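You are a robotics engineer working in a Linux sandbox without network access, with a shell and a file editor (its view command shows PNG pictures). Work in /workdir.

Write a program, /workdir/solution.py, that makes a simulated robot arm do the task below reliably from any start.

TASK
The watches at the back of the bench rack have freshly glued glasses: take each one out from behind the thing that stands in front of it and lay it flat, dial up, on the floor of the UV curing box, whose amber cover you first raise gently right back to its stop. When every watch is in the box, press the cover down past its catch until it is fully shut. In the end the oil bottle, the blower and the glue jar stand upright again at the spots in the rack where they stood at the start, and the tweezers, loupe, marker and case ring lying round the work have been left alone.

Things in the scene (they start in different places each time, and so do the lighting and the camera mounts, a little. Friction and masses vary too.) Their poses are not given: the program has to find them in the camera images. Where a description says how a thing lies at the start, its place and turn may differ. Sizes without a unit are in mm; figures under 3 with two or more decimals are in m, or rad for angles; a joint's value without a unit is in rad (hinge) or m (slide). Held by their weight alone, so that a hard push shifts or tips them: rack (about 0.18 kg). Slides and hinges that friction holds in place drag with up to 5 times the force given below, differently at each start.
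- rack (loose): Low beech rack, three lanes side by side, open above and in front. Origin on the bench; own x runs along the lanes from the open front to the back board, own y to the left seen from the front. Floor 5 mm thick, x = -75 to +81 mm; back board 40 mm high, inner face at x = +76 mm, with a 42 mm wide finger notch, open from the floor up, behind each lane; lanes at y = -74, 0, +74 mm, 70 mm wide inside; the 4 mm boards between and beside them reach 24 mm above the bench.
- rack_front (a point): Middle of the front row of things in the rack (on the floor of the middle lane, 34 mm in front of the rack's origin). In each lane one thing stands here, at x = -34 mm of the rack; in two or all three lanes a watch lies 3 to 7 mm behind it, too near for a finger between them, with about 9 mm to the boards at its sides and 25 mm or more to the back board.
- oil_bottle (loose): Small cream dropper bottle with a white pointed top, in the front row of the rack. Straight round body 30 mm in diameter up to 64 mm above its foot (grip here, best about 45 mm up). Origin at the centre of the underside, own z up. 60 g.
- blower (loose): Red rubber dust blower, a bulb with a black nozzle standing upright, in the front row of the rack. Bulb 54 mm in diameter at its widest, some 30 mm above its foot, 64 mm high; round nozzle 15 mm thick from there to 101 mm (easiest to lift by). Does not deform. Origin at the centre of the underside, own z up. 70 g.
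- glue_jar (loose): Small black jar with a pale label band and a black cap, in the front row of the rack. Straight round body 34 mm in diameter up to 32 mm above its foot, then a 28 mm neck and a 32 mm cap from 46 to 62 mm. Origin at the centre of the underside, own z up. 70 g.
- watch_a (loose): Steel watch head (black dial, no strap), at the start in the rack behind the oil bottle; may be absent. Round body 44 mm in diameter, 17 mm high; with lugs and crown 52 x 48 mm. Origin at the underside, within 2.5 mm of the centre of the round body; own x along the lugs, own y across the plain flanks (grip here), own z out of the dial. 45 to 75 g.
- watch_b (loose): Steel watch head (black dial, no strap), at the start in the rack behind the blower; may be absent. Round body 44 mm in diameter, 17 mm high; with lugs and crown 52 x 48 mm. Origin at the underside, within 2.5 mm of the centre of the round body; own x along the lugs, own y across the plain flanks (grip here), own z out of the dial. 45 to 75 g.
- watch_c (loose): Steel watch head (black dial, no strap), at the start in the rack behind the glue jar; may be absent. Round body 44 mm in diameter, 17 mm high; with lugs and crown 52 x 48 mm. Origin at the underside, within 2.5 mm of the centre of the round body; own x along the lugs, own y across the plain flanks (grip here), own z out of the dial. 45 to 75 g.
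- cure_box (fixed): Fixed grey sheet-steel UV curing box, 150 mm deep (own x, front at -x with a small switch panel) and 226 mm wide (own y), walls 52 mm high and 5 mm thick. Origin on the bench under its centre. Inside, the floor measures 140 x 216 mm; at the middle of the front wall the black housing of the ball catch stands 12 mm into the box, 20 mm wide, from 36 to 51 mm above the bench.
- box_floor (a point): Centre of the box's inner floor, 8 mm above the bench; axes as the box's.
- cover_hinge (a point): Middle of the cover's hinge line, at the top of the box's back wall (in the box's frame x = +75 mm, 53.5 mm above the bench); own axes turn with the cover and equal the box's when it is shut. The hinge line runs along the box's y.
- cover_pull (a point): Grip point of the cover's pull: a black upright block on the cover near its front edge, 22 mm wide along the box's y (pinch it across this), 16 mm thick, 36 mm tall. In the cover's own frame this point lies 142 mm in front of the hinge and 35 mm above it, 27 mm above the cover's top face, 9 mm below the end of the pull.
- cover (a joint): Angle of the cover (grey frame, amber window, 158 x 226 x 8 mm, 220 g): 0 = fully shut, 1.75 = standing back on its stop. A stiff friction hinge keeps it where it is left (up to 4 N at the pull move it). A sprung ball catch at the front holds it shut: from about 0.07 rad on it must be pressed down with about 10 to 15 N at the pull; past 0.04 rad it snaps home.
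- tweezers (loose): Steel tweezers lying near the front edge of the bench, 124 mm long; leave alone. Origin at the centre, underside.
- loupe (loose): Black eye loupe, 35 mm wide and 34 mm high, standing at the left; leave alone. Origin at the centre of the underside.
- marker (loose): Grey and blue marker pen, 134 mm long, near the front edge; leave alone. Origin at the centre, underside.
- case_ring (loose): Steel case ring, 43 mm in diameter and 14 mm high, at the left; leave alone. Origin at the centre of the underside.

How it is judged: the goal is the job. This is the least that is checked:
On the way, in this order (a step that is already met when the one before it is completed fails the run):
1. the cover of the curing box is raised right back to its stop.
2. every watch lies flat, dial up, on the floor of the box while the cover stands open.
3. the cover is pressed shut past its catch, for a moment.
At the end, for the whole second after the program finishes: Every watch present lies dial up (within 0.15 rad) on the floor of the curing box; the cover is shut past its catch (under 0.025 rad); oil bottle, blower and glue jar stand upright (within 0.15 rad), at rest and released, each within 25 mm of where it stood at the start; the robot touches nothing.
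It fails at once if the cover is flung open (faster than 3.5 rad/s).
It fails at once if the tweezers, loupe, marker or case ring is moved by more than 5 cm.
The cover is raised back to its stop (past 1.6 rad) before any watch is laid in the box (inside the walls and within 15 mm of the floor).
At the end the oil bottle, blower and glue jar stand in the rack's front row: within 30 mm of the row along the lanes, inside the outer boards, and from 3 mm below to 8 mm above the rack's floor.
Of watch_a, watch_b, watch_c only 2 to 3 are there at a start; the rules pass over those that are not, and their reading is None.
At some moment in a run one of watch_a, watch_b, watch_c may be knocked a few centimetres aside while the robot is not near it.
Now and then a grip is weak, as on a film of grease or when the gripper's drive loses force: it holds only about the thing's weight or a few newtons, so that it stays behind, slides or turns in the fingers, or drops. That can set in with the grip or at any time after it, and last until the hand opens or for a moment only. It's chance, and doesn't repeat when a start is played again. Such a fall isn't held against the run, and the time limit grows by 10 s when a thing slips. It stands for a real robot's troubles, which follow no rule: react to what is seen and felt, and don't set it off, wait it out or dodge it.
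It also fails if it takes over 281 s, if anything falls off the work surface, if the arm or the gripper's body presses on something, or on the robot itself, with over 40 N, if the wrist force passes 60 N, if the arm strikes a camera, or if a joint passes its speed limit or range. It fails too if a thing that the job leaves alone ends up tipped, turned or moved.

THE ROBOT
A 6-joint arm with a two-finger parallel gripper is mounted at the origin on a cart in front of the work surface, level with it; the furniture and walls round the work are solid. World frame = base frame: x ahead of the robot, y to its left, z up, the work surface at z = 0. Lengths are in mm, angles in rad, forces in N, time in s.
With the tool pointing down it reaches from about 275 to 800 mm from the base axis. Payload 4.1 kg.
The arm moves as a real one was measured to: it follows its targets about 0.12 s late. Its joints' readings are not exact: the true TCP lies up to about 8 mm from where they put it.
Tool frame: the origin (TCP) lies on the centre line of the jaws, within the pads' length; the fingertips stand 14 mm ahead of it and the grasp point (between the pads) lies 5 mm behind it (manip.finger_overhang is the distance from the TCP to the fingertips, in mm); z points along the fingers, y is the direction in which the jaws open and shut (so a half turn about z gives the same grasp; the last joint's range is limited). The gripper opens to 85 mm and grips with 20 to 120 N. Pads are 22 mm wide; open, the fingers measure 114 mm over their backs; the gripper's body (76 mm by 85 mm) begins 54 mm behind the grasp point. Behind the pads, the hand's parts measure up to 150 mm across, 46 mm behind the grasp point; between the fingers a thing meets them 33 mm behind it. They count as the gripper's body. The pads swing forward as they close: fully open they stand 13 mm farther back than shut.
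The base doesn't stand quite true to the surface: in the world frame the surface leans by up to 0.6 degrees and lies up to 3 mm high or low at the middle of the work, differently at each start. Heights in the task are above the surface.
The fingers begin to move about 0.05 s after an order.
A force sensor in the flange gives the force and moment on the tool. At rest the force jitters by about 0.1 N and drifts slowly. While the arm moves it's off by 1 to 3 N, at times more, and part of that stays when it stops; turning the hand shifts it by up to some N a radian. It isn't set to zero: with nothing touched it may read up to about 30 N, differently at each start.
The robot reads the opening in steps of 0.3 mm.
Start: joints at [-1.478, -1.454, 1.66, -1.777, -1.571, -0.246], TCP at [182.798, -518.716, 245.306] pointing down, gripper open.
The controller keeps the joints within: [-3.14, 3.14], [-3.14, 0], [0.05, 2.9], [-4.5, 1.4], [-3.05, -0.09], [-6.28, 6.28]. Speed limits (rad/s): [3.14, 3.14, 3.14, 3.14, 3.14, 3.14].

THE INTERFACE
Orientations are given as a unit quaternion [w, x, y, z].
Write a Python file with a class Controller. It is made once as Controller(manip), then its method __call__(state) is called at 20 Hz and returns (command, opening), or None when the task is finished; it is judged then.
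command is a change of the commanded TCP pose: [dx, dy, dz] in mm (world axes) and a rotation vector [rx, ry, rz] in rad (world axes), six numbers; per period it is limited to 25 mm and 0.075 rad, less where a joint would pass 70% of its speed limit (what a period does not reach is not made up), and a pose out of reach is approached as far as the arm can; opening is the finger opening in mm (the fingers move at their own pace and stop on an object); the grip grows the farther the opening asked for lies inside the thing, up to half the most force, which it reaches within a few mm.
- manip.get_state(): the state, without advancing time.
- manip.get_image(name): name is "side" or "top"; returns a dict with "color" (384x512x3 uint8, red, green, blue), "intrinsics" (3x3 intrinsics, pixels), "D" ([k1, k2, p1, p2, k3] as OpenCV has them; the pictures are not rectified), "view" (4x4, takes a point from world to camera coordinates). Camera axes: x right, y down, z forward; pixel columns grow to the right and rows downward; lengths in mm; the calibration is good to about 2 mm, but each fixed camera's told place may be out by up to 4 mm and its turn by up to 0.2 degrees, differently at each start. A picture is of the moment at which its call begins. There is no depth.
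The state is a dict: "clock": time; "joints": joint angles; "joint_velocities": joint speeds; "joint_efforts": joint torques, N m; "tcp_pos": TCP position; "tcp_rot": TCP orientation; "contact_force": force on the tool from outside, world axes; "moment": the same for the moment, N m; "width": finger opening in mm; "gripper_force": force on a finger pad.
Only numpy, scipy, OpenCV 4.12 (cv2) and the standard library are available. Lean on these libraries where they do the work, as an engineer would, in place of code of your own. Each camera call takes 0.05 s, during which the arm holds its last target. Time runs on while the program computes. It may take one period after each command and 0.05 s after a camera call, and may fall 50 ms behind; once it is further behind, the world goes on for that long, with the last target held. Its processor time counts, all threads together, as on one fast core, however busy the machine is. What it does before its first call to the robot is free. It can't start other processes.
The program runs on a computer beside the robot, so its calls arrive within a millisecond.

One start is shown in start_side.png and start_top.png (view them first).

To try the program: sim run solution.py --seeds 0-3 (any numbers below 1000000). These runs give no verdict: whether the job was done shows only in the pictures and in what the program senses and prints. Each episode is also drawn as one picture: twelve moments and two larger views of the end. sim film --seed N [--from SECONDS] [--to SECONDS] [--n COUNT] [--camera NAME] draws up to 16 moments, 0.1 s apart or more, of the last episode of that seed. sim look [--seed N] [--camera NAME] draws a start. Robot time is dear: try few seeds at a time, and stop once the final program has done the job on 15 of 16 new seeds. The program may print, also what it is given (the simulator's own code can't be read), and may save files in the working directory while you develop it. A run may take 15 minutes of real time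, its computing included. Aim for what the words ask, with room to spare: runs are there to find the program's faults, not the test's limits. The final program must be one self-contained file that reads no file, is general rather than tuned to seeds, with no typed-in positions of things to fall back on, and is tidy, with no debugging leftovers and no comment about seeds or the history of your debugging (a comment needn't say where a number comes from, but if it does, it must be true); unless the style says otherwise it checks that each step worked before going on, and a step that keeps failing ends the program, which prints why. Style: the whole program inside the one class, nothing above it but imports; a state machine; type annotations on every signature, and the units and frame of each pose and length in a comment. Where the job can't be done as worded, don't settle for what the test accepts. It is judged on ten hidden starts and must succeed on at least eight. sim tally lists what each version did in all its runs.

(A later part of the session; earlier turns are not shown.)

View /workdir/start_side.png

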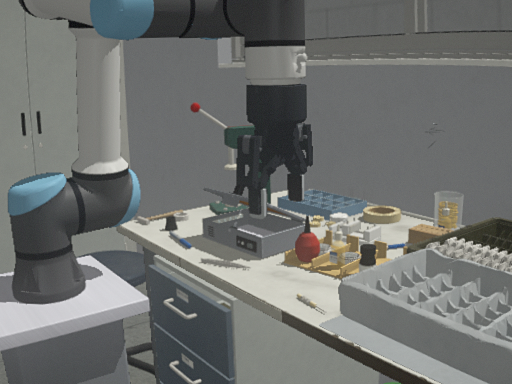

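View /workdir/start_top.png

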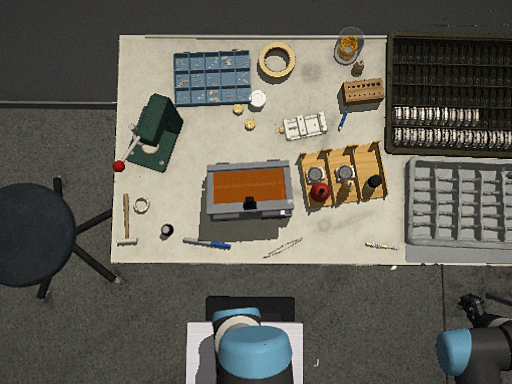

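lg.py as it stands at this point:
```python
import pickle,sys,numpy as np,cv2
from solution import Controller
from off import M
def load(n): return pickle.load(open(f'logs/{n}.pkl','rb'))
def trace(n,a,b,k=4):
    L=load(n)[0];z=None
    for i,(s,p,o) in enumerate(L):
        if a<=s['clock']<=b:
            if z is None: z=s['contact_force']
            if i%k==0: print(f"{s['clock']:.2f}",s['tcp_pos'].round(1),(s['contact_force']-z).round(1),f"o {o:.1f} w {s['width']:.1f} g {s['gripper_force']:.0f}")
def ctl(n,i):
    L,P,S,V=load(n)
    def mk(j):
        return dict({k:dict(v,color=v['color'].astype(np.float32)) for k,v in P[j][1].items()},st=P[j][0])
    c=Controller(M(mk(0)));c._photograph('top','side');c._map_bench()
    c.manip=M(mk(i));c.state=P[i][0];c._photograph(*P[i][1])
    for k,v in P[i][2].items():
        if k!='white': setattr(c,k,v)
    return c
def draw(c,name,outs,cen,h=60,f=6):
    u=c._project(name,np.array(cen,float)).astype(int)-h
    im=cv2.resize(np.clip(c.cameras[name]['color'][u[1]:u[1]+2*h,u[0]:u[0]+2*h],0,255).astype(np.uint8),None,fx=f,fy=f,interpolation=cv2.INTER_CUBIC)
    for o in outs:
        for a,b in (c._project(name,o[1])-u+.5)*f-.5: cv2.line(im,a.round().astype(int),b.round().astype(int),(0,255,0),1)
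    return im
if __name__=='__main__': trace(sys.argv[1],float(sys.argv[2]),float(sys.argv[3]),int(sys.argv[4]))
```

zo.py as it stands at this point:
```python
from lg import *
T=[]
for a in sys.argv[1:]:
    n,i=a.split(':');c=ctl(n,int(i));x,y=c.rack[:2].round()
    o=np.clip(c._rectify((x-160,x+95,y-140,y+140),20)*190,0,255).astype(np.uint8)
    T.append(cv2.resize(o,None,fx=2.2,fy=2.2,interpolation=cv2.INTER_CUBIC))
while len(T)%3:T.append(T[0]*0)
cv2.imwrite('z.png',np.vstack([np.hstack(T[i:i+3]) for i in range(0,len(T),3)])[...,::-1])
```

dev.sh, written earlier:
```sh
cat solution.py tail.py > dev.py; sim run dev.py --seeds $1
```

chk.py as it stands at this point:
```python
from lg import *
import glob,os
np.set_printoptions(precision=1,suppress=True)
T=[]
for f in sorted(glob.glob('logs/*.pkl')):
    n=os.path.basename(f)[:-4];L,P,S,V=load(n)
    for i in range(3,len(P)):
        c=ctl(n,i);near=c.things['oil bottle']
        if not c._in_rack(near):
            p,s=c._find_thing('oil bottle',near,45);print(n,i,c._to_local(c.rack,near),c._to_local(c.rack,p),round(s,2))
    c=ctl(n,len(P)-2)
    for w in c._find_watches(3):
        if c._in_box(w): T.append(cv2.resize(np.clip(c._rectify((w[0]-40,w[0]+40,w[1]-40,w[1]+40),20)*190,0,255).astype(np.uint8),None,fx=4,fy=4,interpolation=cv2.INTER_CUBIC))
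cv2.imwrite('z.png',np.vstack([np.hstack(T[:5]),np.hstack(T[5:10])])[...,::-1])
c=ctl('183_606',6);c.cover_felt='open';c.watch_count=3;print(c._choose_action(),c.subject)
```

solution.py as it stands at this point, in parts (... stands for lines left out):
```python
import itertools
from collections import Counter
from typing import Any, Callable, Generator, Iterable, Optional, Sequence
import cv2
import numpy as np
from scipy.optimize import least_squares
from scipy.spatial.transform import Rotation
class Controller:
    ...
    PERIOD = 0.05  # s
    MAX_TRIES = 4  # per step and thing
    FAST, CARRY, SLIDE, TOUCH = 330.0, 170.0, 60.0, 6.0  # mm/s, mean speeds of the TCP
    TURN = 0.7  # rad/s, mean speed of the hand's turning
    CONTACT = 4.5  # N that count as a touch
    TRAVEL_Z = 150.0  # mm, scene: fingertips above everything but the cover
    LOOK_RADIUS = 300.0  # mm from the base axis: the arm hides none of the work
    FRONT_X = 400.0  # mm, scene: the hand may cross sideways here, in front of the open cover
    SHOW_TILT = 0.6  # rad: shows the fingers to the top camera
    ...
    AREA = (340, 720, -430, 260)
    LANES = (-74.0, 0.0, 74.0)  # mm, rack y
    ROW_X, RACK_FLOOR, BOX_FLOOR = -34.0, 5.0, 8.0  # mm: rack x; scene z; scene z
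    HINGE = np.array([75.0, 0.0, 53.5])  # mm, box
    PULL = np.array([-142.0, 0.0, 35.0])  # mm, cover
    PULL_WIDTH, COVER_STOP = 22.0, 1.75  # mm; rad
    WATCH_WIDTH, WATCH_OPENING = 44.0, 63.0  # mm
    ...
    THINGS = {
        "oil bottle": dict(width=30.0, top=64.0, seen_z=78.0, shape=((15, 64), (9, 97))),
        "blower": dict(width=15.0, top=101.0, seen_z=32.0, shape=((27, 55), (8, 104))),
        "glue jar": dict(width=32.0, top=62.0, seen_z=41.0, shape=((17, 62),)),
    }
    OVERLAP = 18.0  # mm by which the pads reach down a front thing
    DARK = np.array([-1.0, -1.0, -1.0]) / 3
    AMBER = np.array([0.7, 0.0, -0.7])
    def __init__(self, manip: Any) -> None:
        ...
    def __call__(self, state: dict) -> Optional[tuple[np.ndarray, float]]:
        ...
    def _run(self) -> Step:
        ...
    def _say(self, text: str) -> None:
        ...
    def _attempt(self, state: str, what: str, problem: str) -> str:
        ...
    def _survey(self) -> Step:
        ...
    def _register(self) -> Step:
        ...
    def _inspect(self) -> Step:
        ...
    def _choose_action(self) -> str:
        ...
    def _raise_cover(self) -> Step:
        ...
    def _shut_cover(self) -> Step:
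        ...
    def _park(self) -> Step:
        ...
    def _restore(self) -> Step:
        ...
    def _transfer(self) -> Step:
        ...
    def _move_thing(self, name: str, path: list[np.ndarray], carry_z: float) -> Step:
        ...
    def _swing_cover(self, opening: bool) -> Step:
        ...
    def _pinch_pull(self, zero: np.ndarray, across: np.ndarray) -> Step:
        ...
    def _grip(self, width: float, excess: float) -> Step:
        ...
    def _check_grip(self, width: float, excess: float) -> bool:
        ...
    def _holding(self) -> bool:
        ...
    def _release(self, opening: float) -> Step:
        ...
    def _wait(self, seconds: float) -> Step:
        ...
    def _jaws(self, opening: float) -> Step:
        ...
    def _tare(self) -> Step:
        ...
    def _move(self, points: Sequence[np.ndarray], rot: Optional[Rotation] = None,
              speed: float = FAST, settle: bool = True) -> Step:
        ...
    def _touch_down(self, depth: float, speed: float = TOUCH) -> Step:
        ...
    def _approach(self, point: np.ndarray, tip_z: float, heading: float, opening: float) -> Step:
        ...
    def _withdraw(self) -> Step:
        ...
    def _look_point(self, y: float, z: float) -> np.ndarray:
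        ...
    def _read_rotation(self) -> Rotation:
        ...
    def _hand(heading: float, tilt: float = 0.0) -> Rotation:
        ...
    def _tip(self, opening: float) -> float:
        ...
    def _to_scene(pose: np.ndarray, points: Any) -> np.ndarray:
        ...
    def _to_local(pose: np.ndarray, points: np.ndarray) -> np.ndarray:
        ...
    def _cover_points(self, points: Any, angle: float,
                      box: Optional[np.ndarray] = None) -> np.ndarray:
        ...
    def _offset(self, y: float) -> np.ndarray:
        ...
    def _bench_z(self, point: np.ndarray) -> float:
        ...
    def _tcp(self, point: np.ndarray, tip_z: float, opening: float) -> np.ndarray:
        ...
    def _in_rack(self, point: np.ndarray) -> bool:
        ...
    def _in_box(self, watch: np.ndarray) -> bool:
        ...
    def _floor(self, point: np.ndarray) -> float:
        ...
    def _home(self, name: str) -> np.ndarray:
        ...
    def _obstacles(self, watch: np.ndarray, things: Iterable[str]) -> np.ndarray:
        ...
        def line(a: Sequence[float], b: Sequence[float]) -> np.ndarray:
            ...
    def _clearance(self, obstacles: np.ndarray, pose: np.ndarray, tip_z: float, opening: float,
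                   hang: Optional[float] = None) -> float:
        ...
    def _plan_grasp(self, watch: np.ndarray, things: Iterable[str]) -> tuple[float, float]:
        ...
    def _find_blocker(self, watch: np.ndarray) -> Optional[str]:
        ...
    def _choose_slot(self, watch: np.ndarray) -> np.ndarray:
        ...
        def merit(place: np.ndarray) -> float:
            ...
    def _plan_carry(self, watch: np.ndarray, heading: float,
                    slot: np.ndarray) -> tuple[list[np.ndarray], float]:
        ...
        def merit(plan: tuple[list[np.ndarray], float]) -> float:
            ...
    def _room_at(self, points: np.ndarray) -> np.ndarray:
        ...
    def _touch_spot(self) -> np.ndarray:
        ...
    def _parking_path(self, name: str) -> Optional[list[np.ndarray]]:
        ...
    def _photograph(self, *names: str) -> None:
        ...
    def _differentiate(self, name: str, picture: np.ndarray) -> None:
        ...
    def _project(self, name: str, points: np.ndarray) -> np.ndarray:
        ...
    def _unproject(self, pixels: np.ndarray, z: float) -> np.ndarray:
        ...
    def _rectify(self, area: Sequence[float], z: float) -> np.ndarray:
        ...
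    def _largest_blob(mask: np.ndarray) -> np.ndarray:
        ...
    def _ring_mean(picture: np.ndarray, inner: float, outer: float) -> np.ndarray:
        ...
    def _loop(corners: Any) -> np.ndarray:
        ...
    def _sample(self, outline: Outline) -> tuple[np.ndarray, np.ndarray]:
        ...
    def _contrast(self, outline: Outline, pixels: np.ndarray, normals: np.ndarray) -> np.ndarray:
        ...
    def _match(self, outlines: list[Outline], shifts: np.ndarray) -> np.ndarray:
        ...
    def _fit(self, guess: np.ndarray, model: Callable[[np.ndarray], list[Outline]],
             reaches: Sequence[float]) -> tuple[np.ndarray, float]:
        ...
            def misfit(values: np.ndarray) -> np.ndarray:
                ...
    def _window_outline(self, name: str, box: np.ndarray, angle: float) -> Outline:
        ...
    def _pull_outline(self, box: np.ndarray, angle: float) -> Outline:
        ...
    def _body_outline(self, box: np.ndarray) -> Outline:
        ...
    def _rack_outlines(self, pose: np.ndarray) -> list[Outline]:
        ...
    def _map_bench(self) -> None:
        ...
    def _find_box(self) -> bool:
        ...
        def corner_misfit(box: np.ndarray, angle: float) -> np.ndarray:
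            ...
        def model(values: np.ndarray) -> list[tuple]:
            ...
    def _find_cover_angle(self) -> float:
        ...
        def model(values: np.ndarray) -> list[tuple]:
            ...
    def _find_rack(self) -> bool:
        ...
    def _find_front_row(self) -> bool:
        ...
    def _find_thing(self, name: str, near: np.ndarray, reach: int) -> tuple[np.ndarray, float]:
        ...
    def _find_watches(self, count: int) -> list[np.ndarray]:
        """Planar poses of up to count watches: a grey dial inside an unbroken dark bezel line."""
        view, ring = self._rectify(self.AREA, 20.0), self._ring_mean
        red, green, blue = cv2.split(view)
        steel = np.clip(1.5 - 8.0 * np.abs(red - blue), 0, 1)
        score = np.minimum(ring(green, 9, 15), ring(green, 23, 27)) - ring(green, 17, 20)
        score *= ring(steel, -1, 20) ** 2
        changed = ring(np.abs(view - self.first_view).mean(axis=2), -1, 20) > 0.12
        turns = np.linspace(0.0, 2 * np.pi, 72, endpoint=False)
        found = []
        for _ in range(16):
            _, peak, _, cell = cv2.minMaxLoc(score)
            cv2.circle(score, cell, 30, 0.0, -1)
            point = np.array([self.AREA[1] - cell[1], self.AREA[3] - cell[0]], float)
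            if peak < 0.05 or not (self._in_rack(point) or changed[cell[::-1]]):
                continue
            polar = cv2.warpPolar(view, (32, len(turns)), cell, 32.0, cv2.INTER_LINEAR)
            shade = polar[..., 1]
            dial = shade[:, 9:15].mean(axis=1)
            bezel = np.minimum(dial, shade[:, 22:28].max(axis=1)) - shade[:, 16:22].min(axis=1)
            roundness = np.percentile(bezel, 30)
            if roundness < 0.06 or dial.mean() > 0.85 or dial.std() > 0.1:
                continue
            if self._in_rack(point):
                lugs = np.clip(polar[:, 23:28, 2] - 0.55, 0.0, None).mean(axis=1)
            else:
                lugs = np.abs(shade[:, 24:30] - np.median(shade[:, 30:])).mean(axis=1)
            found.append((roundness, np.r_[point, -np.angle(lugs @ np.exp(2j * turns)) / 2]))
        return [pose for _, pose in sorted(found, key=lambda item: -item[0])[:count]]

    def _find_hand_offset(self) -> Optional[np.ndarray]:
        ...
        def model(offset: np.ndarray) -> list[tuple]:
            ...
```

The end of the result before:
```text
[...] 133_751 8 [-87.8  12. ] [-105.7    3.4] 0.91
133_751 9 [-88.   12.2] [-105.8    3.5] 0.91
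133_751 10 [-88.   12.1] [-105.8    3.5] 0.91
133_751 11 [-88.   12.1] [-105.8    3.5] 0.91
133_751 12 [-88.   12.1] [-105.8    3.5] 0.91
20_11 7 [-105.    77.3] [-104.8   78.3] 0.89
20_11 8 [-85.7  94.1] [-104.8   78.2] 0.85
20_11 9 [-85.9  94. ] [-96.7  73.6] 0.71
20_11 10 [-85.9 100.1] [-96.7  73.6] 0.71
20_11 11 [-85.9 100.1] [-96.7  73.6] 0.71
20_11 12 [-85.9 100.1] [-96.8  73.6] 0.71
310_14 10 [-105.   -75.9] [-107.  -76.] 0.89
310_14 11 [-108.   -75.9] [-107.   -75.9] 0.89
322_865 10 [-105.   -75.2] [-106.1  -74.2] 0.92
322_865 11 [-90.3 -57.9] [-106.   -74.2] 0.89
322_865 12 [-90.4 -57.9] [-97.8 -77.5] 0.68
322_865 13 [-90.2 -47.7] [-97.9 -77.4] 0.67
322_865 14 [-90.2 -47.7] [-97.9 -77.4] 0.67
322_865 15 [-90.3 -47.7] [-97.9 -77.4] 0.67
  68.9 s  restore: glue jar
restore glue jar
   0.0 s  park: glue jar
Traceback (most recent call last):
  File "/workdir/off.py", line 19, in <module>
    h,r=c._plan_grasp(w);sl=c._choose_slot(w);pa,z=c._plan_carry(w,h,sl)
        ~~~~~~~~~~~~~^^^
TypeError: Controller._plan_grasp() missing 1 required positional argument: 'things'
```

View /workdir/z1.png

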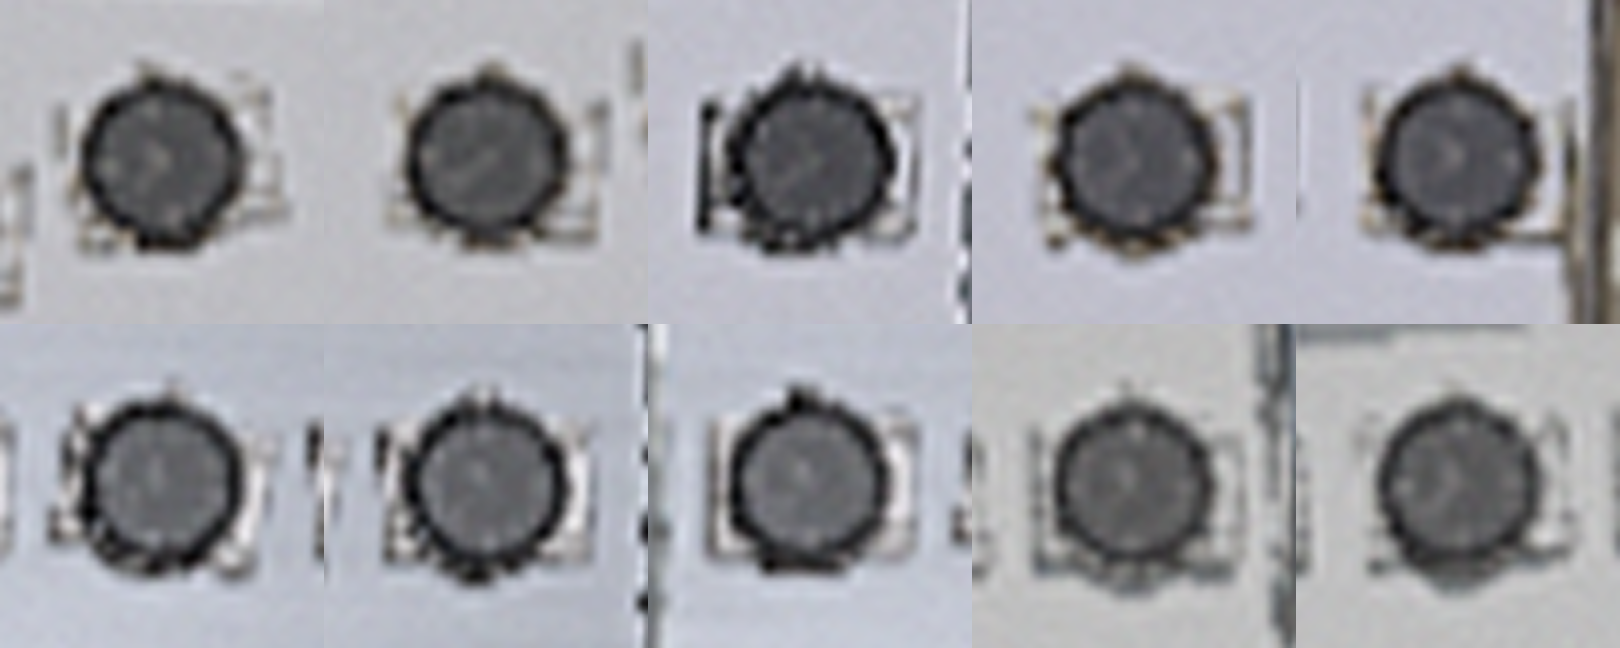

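```bash
cd /workdir; python3 - <<'E'
s=open('solution.py').read()
s=s.replace("(32, len(turns)), cell, 32.0,","(36, len(turns)), cell, 36.0,")
s=s.replace("lugs = np.abs(shade[:, 24:30] - np.median(shade[:, 30:])).mean(axis=1)","lugs = np.minimum(np.abs(shade[:, 26:31] - np.median(shade[:, 33:])), 0.15).mean(1)")
open('solution.py','w').write(s)
E
python3 - <<'E'
from lg import *
import glob,os
for f in sorted(glob.glob('logs/*.pkl')):
    n=os.path.basename(f)[:-4];c=ctl(n,len(load(n)[1])-2);print([round(float(w[2]-c.box[2]),2) for w in c._find_watches(3) if c._in_box(w)])
E
mkdir -p old; mv logs/* old/; sed -i 's/VERB=True/VERB=False/' tail.py; sed -i 's/^        if r is None: print(.log.*/&\n        if r is None: print({k[:3]:(s._to_local(s.rack,v)-s.homes[k]).round(1).tolist() for k,v in s.things.items()},[s._to_local(s.box,w).round().tolist() for w in s.watches])/' tail.py; sh dev.sh 7-14
```

```text
[0.2, -0.07]
[0.05]
[0.1, -0.12]
[-0.22, -0.07, 0.1]
[-0.15, -0.27, -0.01]
seed 7: ran (180.52 s, 1.18 s of it while the program computed)
  peaks (forces smoothed over 0.04 s; joint_speed as a share of its limit): {'wrist_N': 35.41, 'joint_speed': 0.4}
  printed:
       2.6 s  3 watches, cover at 0.41 rad
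      10.6 s  raise cover: cover
      28.6 s  cover seen at 1.765 rad
      28.6 s  park: glue jar
      41.0 s  transfer: watch 1
      59.4 s  restore: glue jar
      72.9 s  park: blower
      83.2 s  transfer: watch 2
     101.6 s  restore: blower
     114.9 s  park: oil bottle
     125.8 s  transfer: watch 3
     141.9 s  restore: oil bottle
     155.1 s  shut cover: cover
     178.8 s  cover seen at -0.010 rad
     178.8 s  done: the watches are in the shut box and the front row is back in place
    log 183_606 [[-288.5, 2.7, -4.7], [14.1, 3.8, -2.9]] [[387.3, -6.1, 5.4], [527.8, 12.1, 7.4], [504.8, 77.1, 7.7], [530.6, -55.3, 6.8]]
    {'oil': [-1.1, -0.8], 'blo': [-1.0, 0.2], 'glu': [-1.3, 0.3]} [[5.0, -65.0], [4.0, 1.0], [4.0, 67.0]]
seed 8: ran (137.73 s, 0.88 s of it while the program computed)
  peaks (forces smoothed over 0.04 s; joint_speed as a share of its limit): {'wrist_N': 36.87, 'joint_speed': 0.48}
  printed:
       2.6 s  2 watches, cover at 0.74 rad
      11.1 s  raise cover: cover
      27.8 s  cover seen at 1.765 rad
      27.8 s  park: glue jar
      40.5 s  transfer: watch 1
      58.7 s  restore: glue jar
      72.8 s  park: oil bottle
      83.7 s  transfer: watch 2
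     100.1 s  restore: oil bottle
     113.4 s  shut cover: cover
     136.0 s  cover seen at -0.005 rad
     136.0 s  done: the watches are in the shut box and the front row is back in place
    log 20_11 [[-290.3, 5.2, -3.6], [96.5, 5.9, 0.5]] [[385.5, -302.3, 5.2], [539.2, -349.6, 5.5], [508.3, -215.8, 5.0]]
    {'oil': [-0.2, -1.0], 'blo': [0.6, -0.9], 'glu': [-1.1, -0.8]} [[2.0, -67.0], [3.0, 1.0]]
seed 9: ran (193.57 s, 1.32 s of it while the program computed)
  peaks (forces smoothed over 0.04 s; joint_speed as a share of its limit): {'wrist_N': 34.0, 'joint_speed': 0.45}
  printed:
       2.6 s  3 watches, cover at 0.47 rad
      11.0 s  raise cover: cover
      28.5 s  cover seen at 1.765 rad
      28.5 s  park: blower
      41.2 s  transfer: watch 1
      59.5 s  restore: blower
      73.5 s  park: glue jar
      85.0 s  transfer: watch 2
     102.8 s  restore: glue jar
     117.1 s  park: oil bottle
     128.3 s  transfer: watch 3
     136.8 s  the grip was lost
     139.2 s  transfer: watch 3 (try 2)
     155.4 s  restore: oil bottle
     169.2 s  shut cover: cover
     191.8 s  cover seen at -0.010 rad
     191.8 s  done: the watches are in the shut box and the front row is back in place
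    log 332_220 [[-218.0, -0.8, -5.8], [91.2, 0.7, -2.0]] [[430.6, -302.4, 5.8], [575.2, -290.8, 5.3], [546.2, -210.7, 4.9], [554.5, -142.8, 4.7], [553.5, -142.8, 4.6]]
    {'oil': [-0.0, 0.1], 'blo': [-1.1, -0.9], 'glu': [-1.2, 0.1]} [[4.0, 65.0], [3.0, -66.0], [4.0, 1.0]]
seed 10: ran (169.1 s, 1.05 s of it while the program computed)
  peaks (forces smoothed over 0.04 s; joint_speed as a share of its limit): {'wrist_N': 33.15, 'joint_speed': 0.48}
  printed:
       2.6 s  3 watches, cover at 0.65 rad
      10.3 s  raise cover: cover
      27.7 s  cover seen at 1.775 rad
      27.7 s  transfer: watch 1
      49.4 s  park: glue jar
      61.0 s  transfer: watch 2
      69.3 s  the grip was lost
      71.8 s  transfer: watch 2 (try 2)
      90.4 s  restore: glue jar
     104.3 s  park: oil bottle
     115.3 s  transfer: watch 3
     131.2 s  restore: oil bottle
     144.7 s  shut cover: cover
     167.4 s  cover seen at -0.000 rad
     167.4 s  done: the watches are in the shut box and the front row is back in place
    log 231_1127 [[-253.0, 3.5, -5.0], [2.4, 4.9, -3.9]] [[433.6, 27.3, 6.9], [621.8, -16.0, 5.9], [587.9, 69.1, 6.9], [586.9, 69.1, 6.9], [555.5, -78.2, 6.2]]
    {'oil': [-0.8, -1.2], 'blo': [-0.4, -1.7], 'glu': [-1.0, -0.1]} [[3.0, -66.0], [3.0, 67.0], [2.0, 2.0]]
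seed 11: ran (170.42 s, 1.12 s of it while the program computed)
  peaks (forces smoothed over 0.04 s; joint_speed as a share of its limit): {'wrist_N': 37.88, 'joint_speed': 0.42}
  printed:
       2.6 s  3 watches, cover at 0.30 rad
      11.3 s  raise cover: cover
      28.9 s  cover seen at 1.745 rad
      28.9 s  transfer: watch 1
      49.7 s  park: blower
      60.9 s  transfer: watch 2
      69.6 s  the grip was lost
      72.1 s  transfer: watch 2 (try 2)
      88.8 s  restore: blower
     102.2 s  park: oil bottle
     113.9 s  transfer: watch 3
     130.5 s  restore: oil bottle
     145.4 s  shut cover: cover
     168.8 s  cover seen at -0.010 rad
     168.8 s  done: the watches are in the shut box and the front row is back in place
    log 509_333 [[-219.3, 9.8, -3.7], [70.1, 11.3, 0.3]] [[433.9, -323.7, 3.1], [637.8, -279.7, 4.1], [557.2, -144.6, 3.1], [556.2, -145.6, 3.2], [562.9, -214.6, 3.8]]
    {'oil': [-1.4, -1.8], 'blo': [-1.3, -0.7], 'glu': [0.8, 0.1]} [[3.0, -65.0], [3.0, -0.0], [3.0, 63.0]]
seed 12: ran (51.38 s, 0.43 s of it while the program computed)
  peaks (forces smoothed over 0.04 s; joint_speed as a share of its limit): {'wrist_N': 21.34, 'joint_speed': 0.41}
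  printed:
       2.6 s  3 watches, cover at 0.48 rad
      10.6 s  raise cover: cover
      28.4 s  cover seen at 1.755 rad
      28.4 s  transfer: watch 1
      48.2 s  inspect: oil bottle
      48.6 s  inspect: oil bottle (try 2)
      49.1 s  inspect: oil bottle (try 3)
      49.5 s  inspect: oil bottle (try 4)
      50.0 s  stopped: the oil bottle is not seen standing after 4 tries
    log 298_839 [[-291.5, 4.8, -7.3], [-21.5, 5.5, -5.3]] [[381.4, -25.7, 4.8], [573.5, 52.7, 6.0]]
    {'oil': [0.1, -3.1], 'blo': [0.9, -3.2], 'glu': [0.8, -3.2]} [[34.0, 273.0], [72.0, 349.0], [26.0, 196.0]]
seed 13: ran (139.5 s, 0.75 s of it while the program computed)
  peaks (forces smoothed over 0.04 s; joint_speed as a share of its limit): {'wrist_N': 32.27, 'joint_speed': 0.44}
  printed:
       2.6 s  2 watches, cover at 0.60 rad
      10.7 s  raise cover: cover
      28.3 s  cover seen at 1.765 rad
      28.3 s  park: blower
      40.7 s  transfer: watch 1
      57.9 s  restore: blower
      71.5 s  park: oil bottle
      82.2 s  transfer: watch 2
     100.5 s  restore: oil bottle
     114.1 s  shut cover: cover
     137.8 s  cover seen at -0.000 rad
     137.8 s  done: the watches are in the shut box and the front row is back in place
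    log 189_1468 [[-230.9, 2.4, -3.9], [49.5, 2.8, -2.1]] [[429.3, 24.7, 5.4], [570.8, 53.9, 5.5], [550.8, 136.9, 5.7]]
    {'oil': [-2.2, -0.6], 'blo': [-1.1, 0.2], 'glu': [-0.2, -1.3]} [[3.0, 67.0], [3.0, -0.0]]
seed 14: ran (182.19 s, 1.14 s of it while the program computed)
  peaks (forces smoothed over 0.04 s; joint_speed as a share of its limit): {'wrist_N': 37.22, 'joint_speed': 0.39}
  printed:
       2.6 s  3 watches, cover at 0.62 rad
      10.8 s  raise cover: cover
      27.3 s  cover seen at 1.755 rad
      27.3 s  park: glue jar
      40.3 s  transfer: watch 1
      57.6 s  restore: glue jar
      71.5 s  park: blower
      82.7 s  transfer: watch 2
     100.3 s  restore: blower
     114.2 s  park: oil bottle
     125.4 s  transfer: watch 3
     143.7 s  restore: oil bottle
     157.6 s  shut cover: cover
     180.5 s  cover seen at -0.015 rad
     180.5 s  done: the watches are in the shut box and the front row is back in place
    log 422_310 [[-222.4, 6.1, -8.2], [68.2, 7.2, -5.5]] [[457.8, -223.8, 5.4], [602.3, -153.5, 6.8], [612.1, -224.2, 7.3], [600.1, -300.2, 7.7]]
    {'oil': [-0.1, -1.0], 'blo': [-1.1, -0.8], 'glu': [-0.3, -0.8]} [[3.0, -66.0], [3.0, 1.0], [-28.0, 86.0]]
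seed 7 drawn, picture: /workdir/pics/film_31_7.png
seed 8 drawn, picture: /workdir/pics/film_31_8.png
seed 9 drawn, picture: /workdir/pics/film_31_9.png
seed 10 drawn, picture: /workdir/pics/film_31_10.png
seed 11 drawn, picture: /workdir/pics/film_31_11.png
seed 12 drawn, picture: /workdir/pics/film_31_12.png
seed 13 drawn, picture: /workdir/pics/film_31_13.png
seed 14 drawn, picture: /workdir/pics/film_31_14.png
8 run
```

```bash
cd /workdir; python3 zo.py 298_839:0 298_839:3 298_839:4 231_1127:3 509_333:3 509_333:6; python3 lg.py 298_839 32 47 8; python3 lg.py 332_220 134.5 137.3 2; python3 lg.py 509_333 67.6 70 2
```

View /workdir/z.png

```text
32.23 [573.5  52.7  39.8] [-0.   0.1  0.7] o 63.0 w 63.0 g 0
32.63 [573.5  52.7  38.9] [-0.   0.5  0.2] o 63.0 w 63.0 g 0
33.03 [573.5  52.7  36.5] [-0.1 -0.2  0.3] o 63.0 w 63.0 g 0
33.43 [573.5  52.7  34.1] [-0.1  0.1  0.3] o 63.0 w 63.0 g 0
33.83 [573.5  52.7  31.7] [-0.1 -0.2  0.1] o 63.0 w 63.0 g 0
34.23 [573.5  52.7  29.3] [-0.1 -0.1  0.2] o 63.0 w 63.0 g 0
34.63 [573.5  52.7  27. ] [ 0.2 -0.2 -0.1] o 63.0 w 63.0 g 0
35.03 [573.5  52.7  24.5] [ 0.3 -0.1  0.3] o 63.0 w 63.0 g 0
35.43 [573.5  52.7  22.1] [-0.  -0.4  0.3] o 63.0 w 63.0 g 0
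35.83 [573.5  52.7  19.7] [0.2 0.  0.5] o 63.0 w 63.0 g 0
36.23 [573.6  52.7  19.2] [ 0.3 -0.4 -0.1] o 63.0 w 63.0 g 0
36.63 [573.6  52.7  25.2] [-0.3 -0.3 -0. ] o 63.0 w 63.0 g 0
37.03 [573.9  52.8  25.5] [1.5 1.7 4.6] o 39.0 w 45.5 g 10
37.43 [574.1  52.7  26. ] [ 0.4  1.1 10.4] o 35.0 w 42.7 g 56
37.83 [573.2  52.6  34.6] [-0.2 -1.4 -3.4] o 35.0 w 42.4 g 58
38.23 [573.5  52.7  76.5] [-0.2 -0.2 -1.7] o 35.0 w 42.1 g 61
38.63 [573.6  52.7 124.4] [-0.7  0.5 -0.3] o 35.0 w 42.1 g 61
39.03 [572.8  52.6 147.4] [ 1.  -0.4 -0.6] o 35.0 w 42.1 g 61
39.43 [516.8  52.3 147.6] [-1.1  0.2 -0.5] o 35.0 w 42.1 g 61
39.83 [504.8  25.  147.4] [ 0.8  0.7 -0.1] o 35.0 w 42.1 g 61
40.23 [505.  -43.7 147.3] [-1.   0.8 -0.5] o 35.0 w 42.1 g 61
40.63 [ 505.1 -135.2  147.1] [-0.2  0.1  0. ] o 35.0 w 42.1 g 61
41.03 [ 505.1 -230.8  147. ] [ 0.7  1.  -0.3] o 35.0 w 42.1 g 61
41.43 [ 505.  -311.6  146.8] [-0.4  0.6 -1. ] o 35.0 w 42.1 g 61
41.83 [ 504.9 -358.8  146.7] [ 0.1 -0.3 -0.5] o 35.0 w 42.1 g 61
42.23 [ 505.  -364.7  146.7] [-0.8  0.7 -1.1] o 35.0 w 42.1 g 61
42.63 [ 505.  -364.8  131.6] [-0.5 -0.1 -0.4] o 35.0 w 42.1 g 61
43.03 [ 505.  -364.8   85. ] [ 0.4 -0.3 -0.8] o 35.0 w 42.1 g 61
43.43 [ 504.9 -364.7   45.7] [-0.7 -0.1 -0.7] o 35.0 w 42.1 g 61
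43.83 [ 505.  -364.7   40.7] [-0.1  0.5 -0. ] o 35.0 w 42.1 g 61
44.23 [ 505.  -364.7   39.5] [-0.2  0.5 -0.8] o 35.0 w 42.1 g 61
44.63 [ 505.  -364.7   37.2] [-0.2  0.6 -0.4] o 35.0 w 42.1 g 61
45.03 [ 505.  -364.7   34.7] [-0.1  0.6 -1.2] o 35.0 w 42.1 g 61
45.43 [ 505.  -364.7   32.4] [-0.3  0.3 -0.1] o 35.0 w 42.1 g 61
45.83 [ 505.  -364.8   31.3] [-0.2  0.3 -0.6] o 38.0 w 42.1 g 61
46.23 [ 505.  -364.8   31.6] [-0.4 -0.   0. ] o 52.7 w 52.7 g 0
46.63 [ 504.8 -364.6   55.9] [-0.7  0.7 -0.9] o 52.7 w 52.7 g 0
134.56 [ 554.5 -142.8   19.5] [ 0.3  0.6 -0.2] o 63.0 w 63.0 g 0
134.66 [ 554.5 -142.8   18.8] [-0.1  0.4 -0.6] o 63.0 w 63.0 g 0
134.76 [ 554.5 -142.8   18.2] [ 0.3  0.3 -0.7] o 63.0 w 63.0 g 0
134.86 [ 554.5 -142.8   17.7] [-0.   0.2 -0.9] o 63.0 w 63.0 g 0
134.96 [ 554.6 -142.9   17.4] [-2.6  1.2  6.8] o 63.0 w 63.0 g 4
135.06 [ 554.5 -142.8   17.7] [-0.5  0.2 -0.6] o 63.0 w 63.0 g 0
135.16 [ 554.4 -142.8   18.4] [ 0.1  0.1 -0.7] o 63.0 w 63.0 g 0
135.26 [ 554.5 -142.8   21.6] [-0.8 -0.9  0. ] o 63.0 w 63.0 g 0
135.36 [ 554.6 -142.8   23.5] [-0.3 -0.3 -0.9] o 63.0 w 63.0 g 0
135.46 [ 554.5 -142.8   23.8] [-0.3 -0.5 -0.4] o 63.0 w 63.0 g 0
135.56 [ 554.5 -142.8   23.8] [-0.4 -0.1 -0.6] o 60.0 w 63.0 g 0
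135.66 [ 554.5 -142.8   23.8] [-0.3 -0.2 -0.8] o 54.0 w 60.1 g 0
135.76 [ 554.5 -142.8   23.8] [-0.1 -0.4 -1. ] o 48.0 w 54.2 g 0
135.86 [ 554.5 -142.8   23.8] [-0.3 -0.  -0.7] o 42.0 w 48.1 g 0
135.96 [ 554.7 -142.9   24.1] [-2.1  0.4  4.6] o 36.0 w 42.9 g 41
136.06 [ 554.7 -142.9   24.3] [-1.1  0.4  5.9] o 35.0 w 42.1 g 60
136.16 [ 554.7 -142.9   24.2] [-0.3  0.   3.4] o 35.0 w 42.1 g 61
136.26 [ 554.5 -142.8   23.9] [-0.2 -0.6 -1.1] o 35.0 w 44.2 g 3
136.36 [ 554.5 -142.8   23.8] [ 0.1  0.  -0.8] o 35.0 w 44.2 g 2
136.46 [ 554.4 -142.8   24.1] [ 0.1 -0.2 -1.8] o 35.0 w 44.2 g 2
136.56 [ 554.3 -142.7   27.2] [-0.9  0.2 -1.6] o 35.0 w 44.2 g 2
136.66 [ 554.4 -142.8   34.7] [-0.7  0.1 -2. ] o 35.0 w 44.2 g 1
136.76 [ 554.4 -142.8   45.3] [-0.3  0.2 -0.9] o 38.0 w 35.7 g 0
136.86 [ 554.7 -142.9   55.4] [-0.   0.6  0.8] o 44.0 w 37.8 g 0
136.96 [ 554.6 -142.9   58.1] [-0.   0.1 -1.1] o 50.0 w 43.9 g 0
137.06 [ 554.5 -142.8   58.4] [ 0.1 -0.6 -1.3] o 54.2 w 49.9 g 0
137.16 [ 554.5 -142.8   58.5] [ 0.2 -0.5 -1. ] o 54.2 w 54.2 g 0
137.26 [ 554.5 -142.8   58.5] [ 0.  -0.8 -1. ] o 54.2 w 54.2 g 0
67.67 [ 557.2 -144.6   16.3] [ 0.1 -0.6  0.1] o 63.0 w 63.0 g 0
67.77 [ 557.3 -144.6   15.9] [-1.7 -0.3  7.1] o 63.0 w 63.0 g 4
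67.87 [ 557.4 -144.7   16. ] [ 0.2 -0.8  1.9] o 63.0 w 63.0 g 1
67.97 [ 557.2 -144.6   16.3] [ 0.8 -0.9 -1. ] o 63.0 w 63.0 g 0
68.07 [ 557.1 -144.5   18.3] [ 0.6 -0.2 -0.4] o 63.0 w 63.0 g 0
68.17 [ 557.2 -144.6   21.4] [ 0.5 -0.5 -0.7] o 63.0 w 63.0 g 0
68.27 [ 557.2 -144.6   22.2] [ 0.3 -0.7 -0.5] o 63.0 w 63.0 g 0
68.37 [ 557.2 -144.6   22.3] [ 0.5 -0.7 -0.6] o 63.0 w 63.0 g 0
68.47 [ 557.2 -144.6   22.3] [ 0.3 -0.8 -0.6] o 57.0 w 63.0 g 0
68.57 [ 557.2 -144.6   22.3] [ 0.7 -0.9 -0.7] o 51.0 w 57.1 g 0
68.67 [ 557.2 -144.6   22.3] [ 0.4 -0.4 -0.8] o 45.0 w 51.1 g 0
68.77 [ 557.2 -144.6   22.3] [ 0.6 -0.5 -0.9] o 39.0 w 45.2 g 0
68.87 [ 557.5 -144.7   22.7] [-0.6 -0.1  5.1] o 35.0 w 42.1 g 60
68.97 [ 557.4 -144.7   22.7] [-0.3 -0.1  5.3] o 35.0 w 42.1 g 60
69.07 [ 557.4 -144.7   22.6] [-0.  -0.2 -0.6] o 35.0 w 43.4 g 23
69.17 [ 557.2 -144.6   22.3] [ 0.2 -0.8 -0.5] o 35.0 w 44.5 g 2
69.27 [ 557.2 -144.6   22.3] [ 0.4 -0.7 -0.9] o 35.0 w 44.5 g 1
69.37 [ 557.1 -144.5   23.6] [-0.2 -0.3 -1.4] o 35.0 w 44.5 g 1
69.47 [ 557.  -144.5   28.9] [ 0.3  0.1 -1.9] o 35.0 w 44.5 g 1
69.57 [ 557.1 -144.5   38.1] [ 1.2 -0.4 -1.5] o 35.0 w 43.2 g 0
69.67 [ 557.2 -144.6   49.6] [-0.3 -0.7 -0.3] o 41.0 w 35.0 g 0
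69.77 [ 557.4 -144.7   55.8] [ 0.8 -1.6 -0.5] o 47.0 w 40.9 g 0
69.87 [ 557.3 -144.6   56.8] [ 0.6 -0.9 -0.2] o 53.0 w 46.8 g 0
69.97 [ 557.2 -144.6   56.9] [ 0.3 -1.2 -0.4] o 54.5 w 52.9 g 0
```

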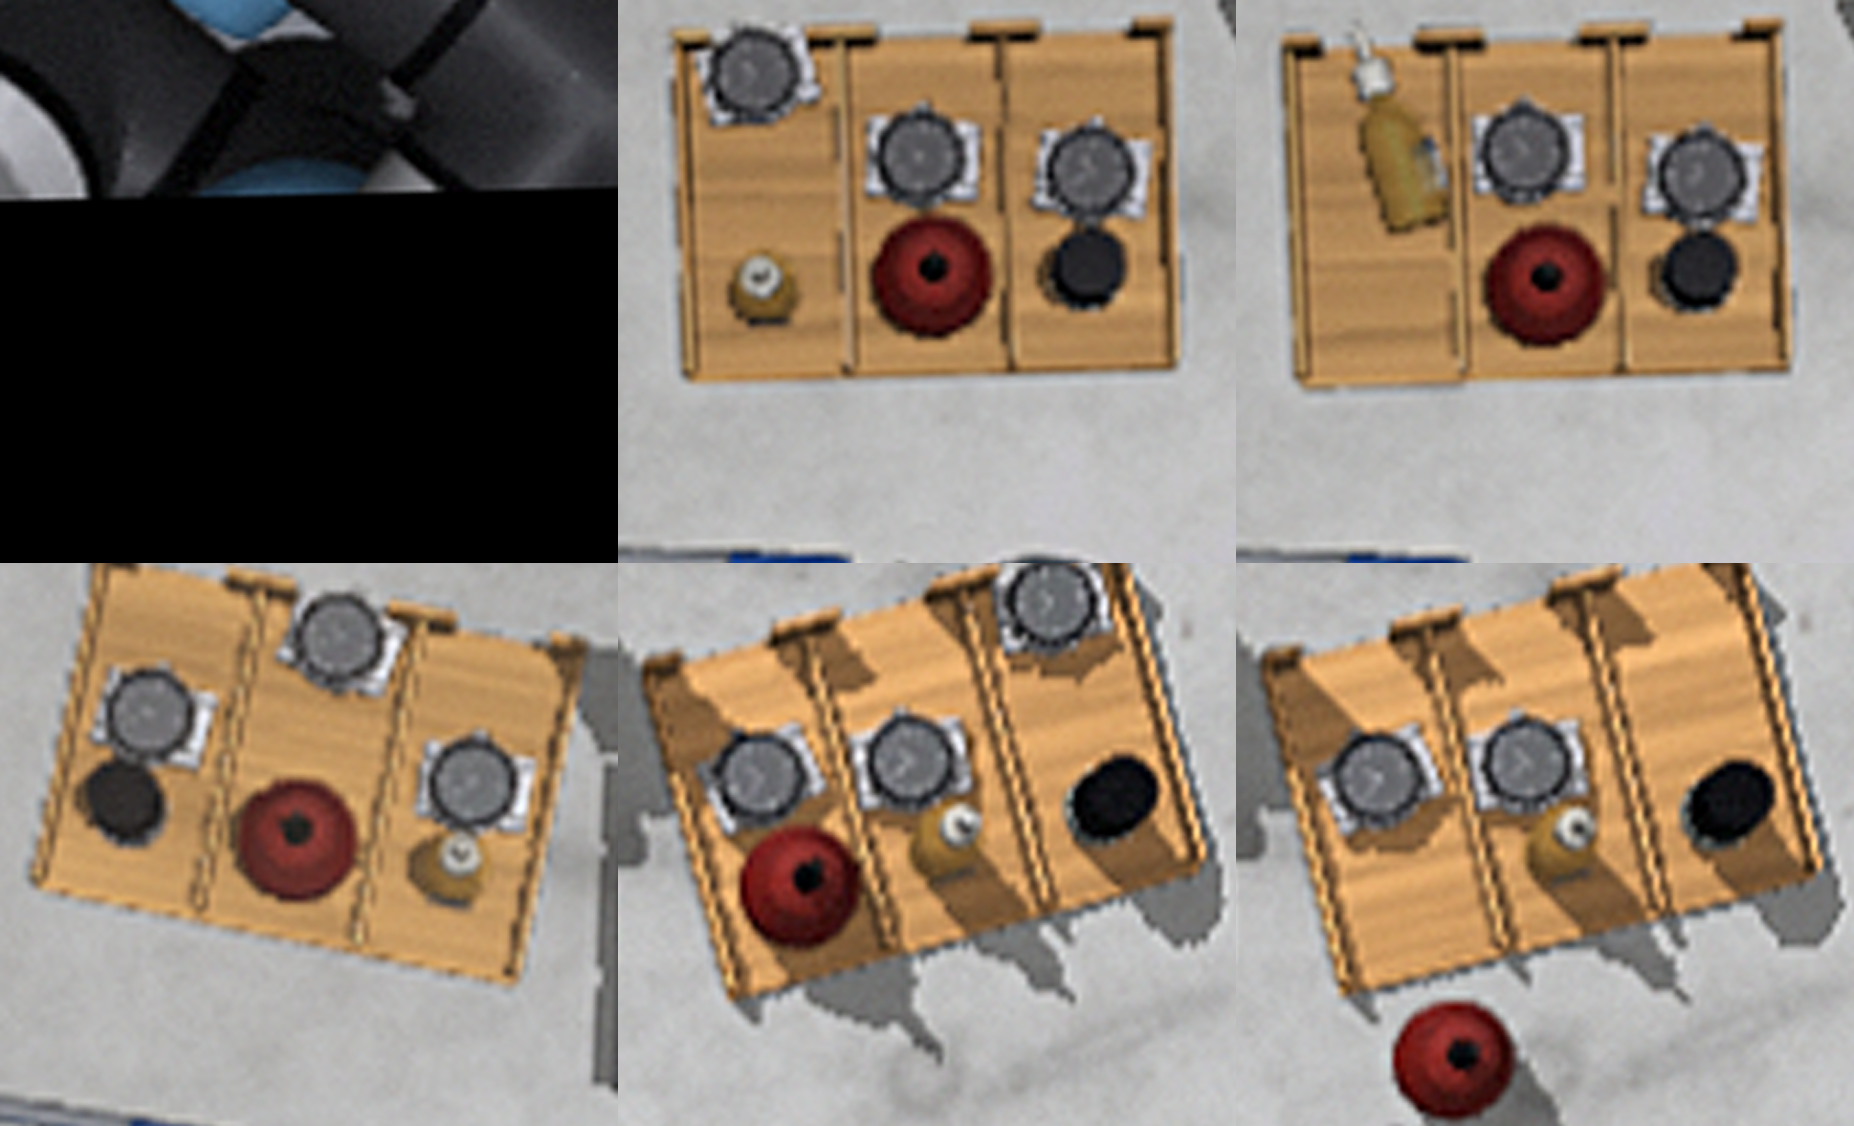

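```bash
cd /workdir; sim film --seed 12 --from 37.3 --to 39.1 --n 12 --camera side; python3 lg.py 298_839 36.8 38.6 1; python3 - <<'E'
from lg import *
for n in('298_839','231_1127','509_333'):
    c=ctl(n,3);c.watches=c._find_watches(3);w=max(c.watches,key=lambda w:c._to_local(c.rack,w)[0]);h,r=c._plan_grasp(w,c.THINGS);print(c._to_local(c.rack,w),w[2]-c.rack[2],h-c.rack[2],r)
E
```

```text
picture: /workdir/pics/part_0_12.png
36.83 [573.5  52.7  25.2] [0. 0. 0.] o 51.0 w 57.1 g 0
36.88 [573.5  52.7  25.2] [-0.1 -0.3  0.3] o 48.0 w 54.2 g 0
36.93 [573.5  52.7  25.2] [-0.1  0.1 -0.4] o 45.0 w 51.1 g 0
36.98 [573.7  52.8  25.3] [1.3 0.8 0.5] o 42.0 w 48.1 g 0
37.03 [573.9  52.8  25.5] [1.4 1.9 4.6] o 39.0 w 45.5 g 10
37.08 [574.1  52.6  25.9] [-1.5  0.9 11.7] o 36.0 w 42.9 g 42
37.13 [574.1  52.7  26. ] [-0.2  1.7 11.3] o 35.0 w 42.7 g 55
37.18 [574.1  52.7  26. ] [ 0.1  1.3 10.1] o 35.0 w 42.7 g 56
37.23 [574.1  52.7  26. ] [ 0.2  1.9 10.7] o 35.0 w 42.7 g 56
37.28 [574.1  52.7  26. ] [ 0.1  1.6 10.4] o 35.0 w 42.7 g 56
37.33 [574.1  52.7  26. ] [ 0.1  1.4 10.3] o 35.0 w 42.7 g 56
37.38 [574.1  52.7  26. ] [-0.1  1.5 10.6] o 35.0 w 42.7 g 56
37.43 [574.1  52.7  26. ] [ 0.3  1.3 10.4] o 35.0 w 42.7 g 56
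37.48 [574.1  52.7  26. ] [ 0.2  1.7 10.8] o 35.0 w 42.7 g 56
37.53 [574.1  52.7  26. ] [0.1 1.7 9.3] o 35.0 w 42.7 g 56
37.58 [574.1  52.7  26.1] [2.5 1.  4.1] o 35.0 w 42.7 g 56
37.63 [573.7  52.7  26.3] [ 0.6  0.4 -1.6] o 35.0 w 42.4 g 57
37.68 [573.4  52.7  27.2] [ 0.7  0.7 -2.3] o 35.0 w 42.4 g 57
37.73 [573.3  52.7  28.9] [-0.6 -0.1 -2.3] o 35.0 w 42.4 g 57
37.78 [573.3  52.6  31.4] [-0.9 -0.9 -3.4] o 35.0 w 42.4 g 58
37.83 [573.2  52.6  34.6] [-0.4 -1.2 -3.3] o 35.0 w 42.4 g 58
37.88 [573.3  52.6  38.4] [-0.4 -0.9 -4. ] o 35.0 w 42.4 g 58
37.93 [573.3  52.6  42.7] [-1.  -1.  -4.6] o 35.0 w 42.4 g 58
37.98 [573.3  52.6  47.5] [-1.  -0.5 -4.2] o 35.0 w 42.4 g 58
38.03 [573.3  52.7  52.7] [-0.9 -1.3 -4.6] o 35.0 w 42.4 g 59
38.08 [573.4  52.7  58.3] [-1.2  0.6  0.1] o 35.0 w 42.1 g 61
38.13 [573.5  52.7  64.2] [-0.1  0.9 -1.4] o 35.0 w 42.1 g 61
38.18 [573.5  52.7  70.3] [-0.7  0.2 -0.9] o 35.0 w 42.1 g 61
38.23 [573.5  52.7  76.5] [-0.4  0.1 -1.6] o 35.0 w 42.1 g 61
38.28 [573.6  52.7  82.8] [-0.5  0.2 -1.2] o 35.0 w 42.1 g 61
38.33 [573.6  52.7  89.1] [ 0.2  0.2 -1.3] o 35.0 w 42.1 g 61
38.38 [573.6  52.7  95.5] [-0.7  0.6 -1.6] o 35.0 w 42.1 g 61
38.43 [573.6  52.7 101.7] [-0.7  1.1 -0.7] o 35.0 w 42.1 g 61
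38.48 [573.6  52.7 107.7] [-0.3  0.8 -0.3] o 35.0 w 42.1 g 61
38.53 [573.6  52.7 113.6] [-0.3 -0.3 -1.1] o 35.0 w 42.1 g 61
38.58 [573.6  52.7 119.2] [-0.3  0.9 -0.2] o 35.0 w 42.1 g 61
[64.29 77.35] 0.5024212867452056 0.5024212867452056 3.0
[62.58 -1.99] -0.4447581236662611 -0.4447581236662611 3.0
[ 59.79 -74.99] -0.8748644025746323 -0.37486440257463227 3.0
```

View /workdir/pics/part_0_12.png

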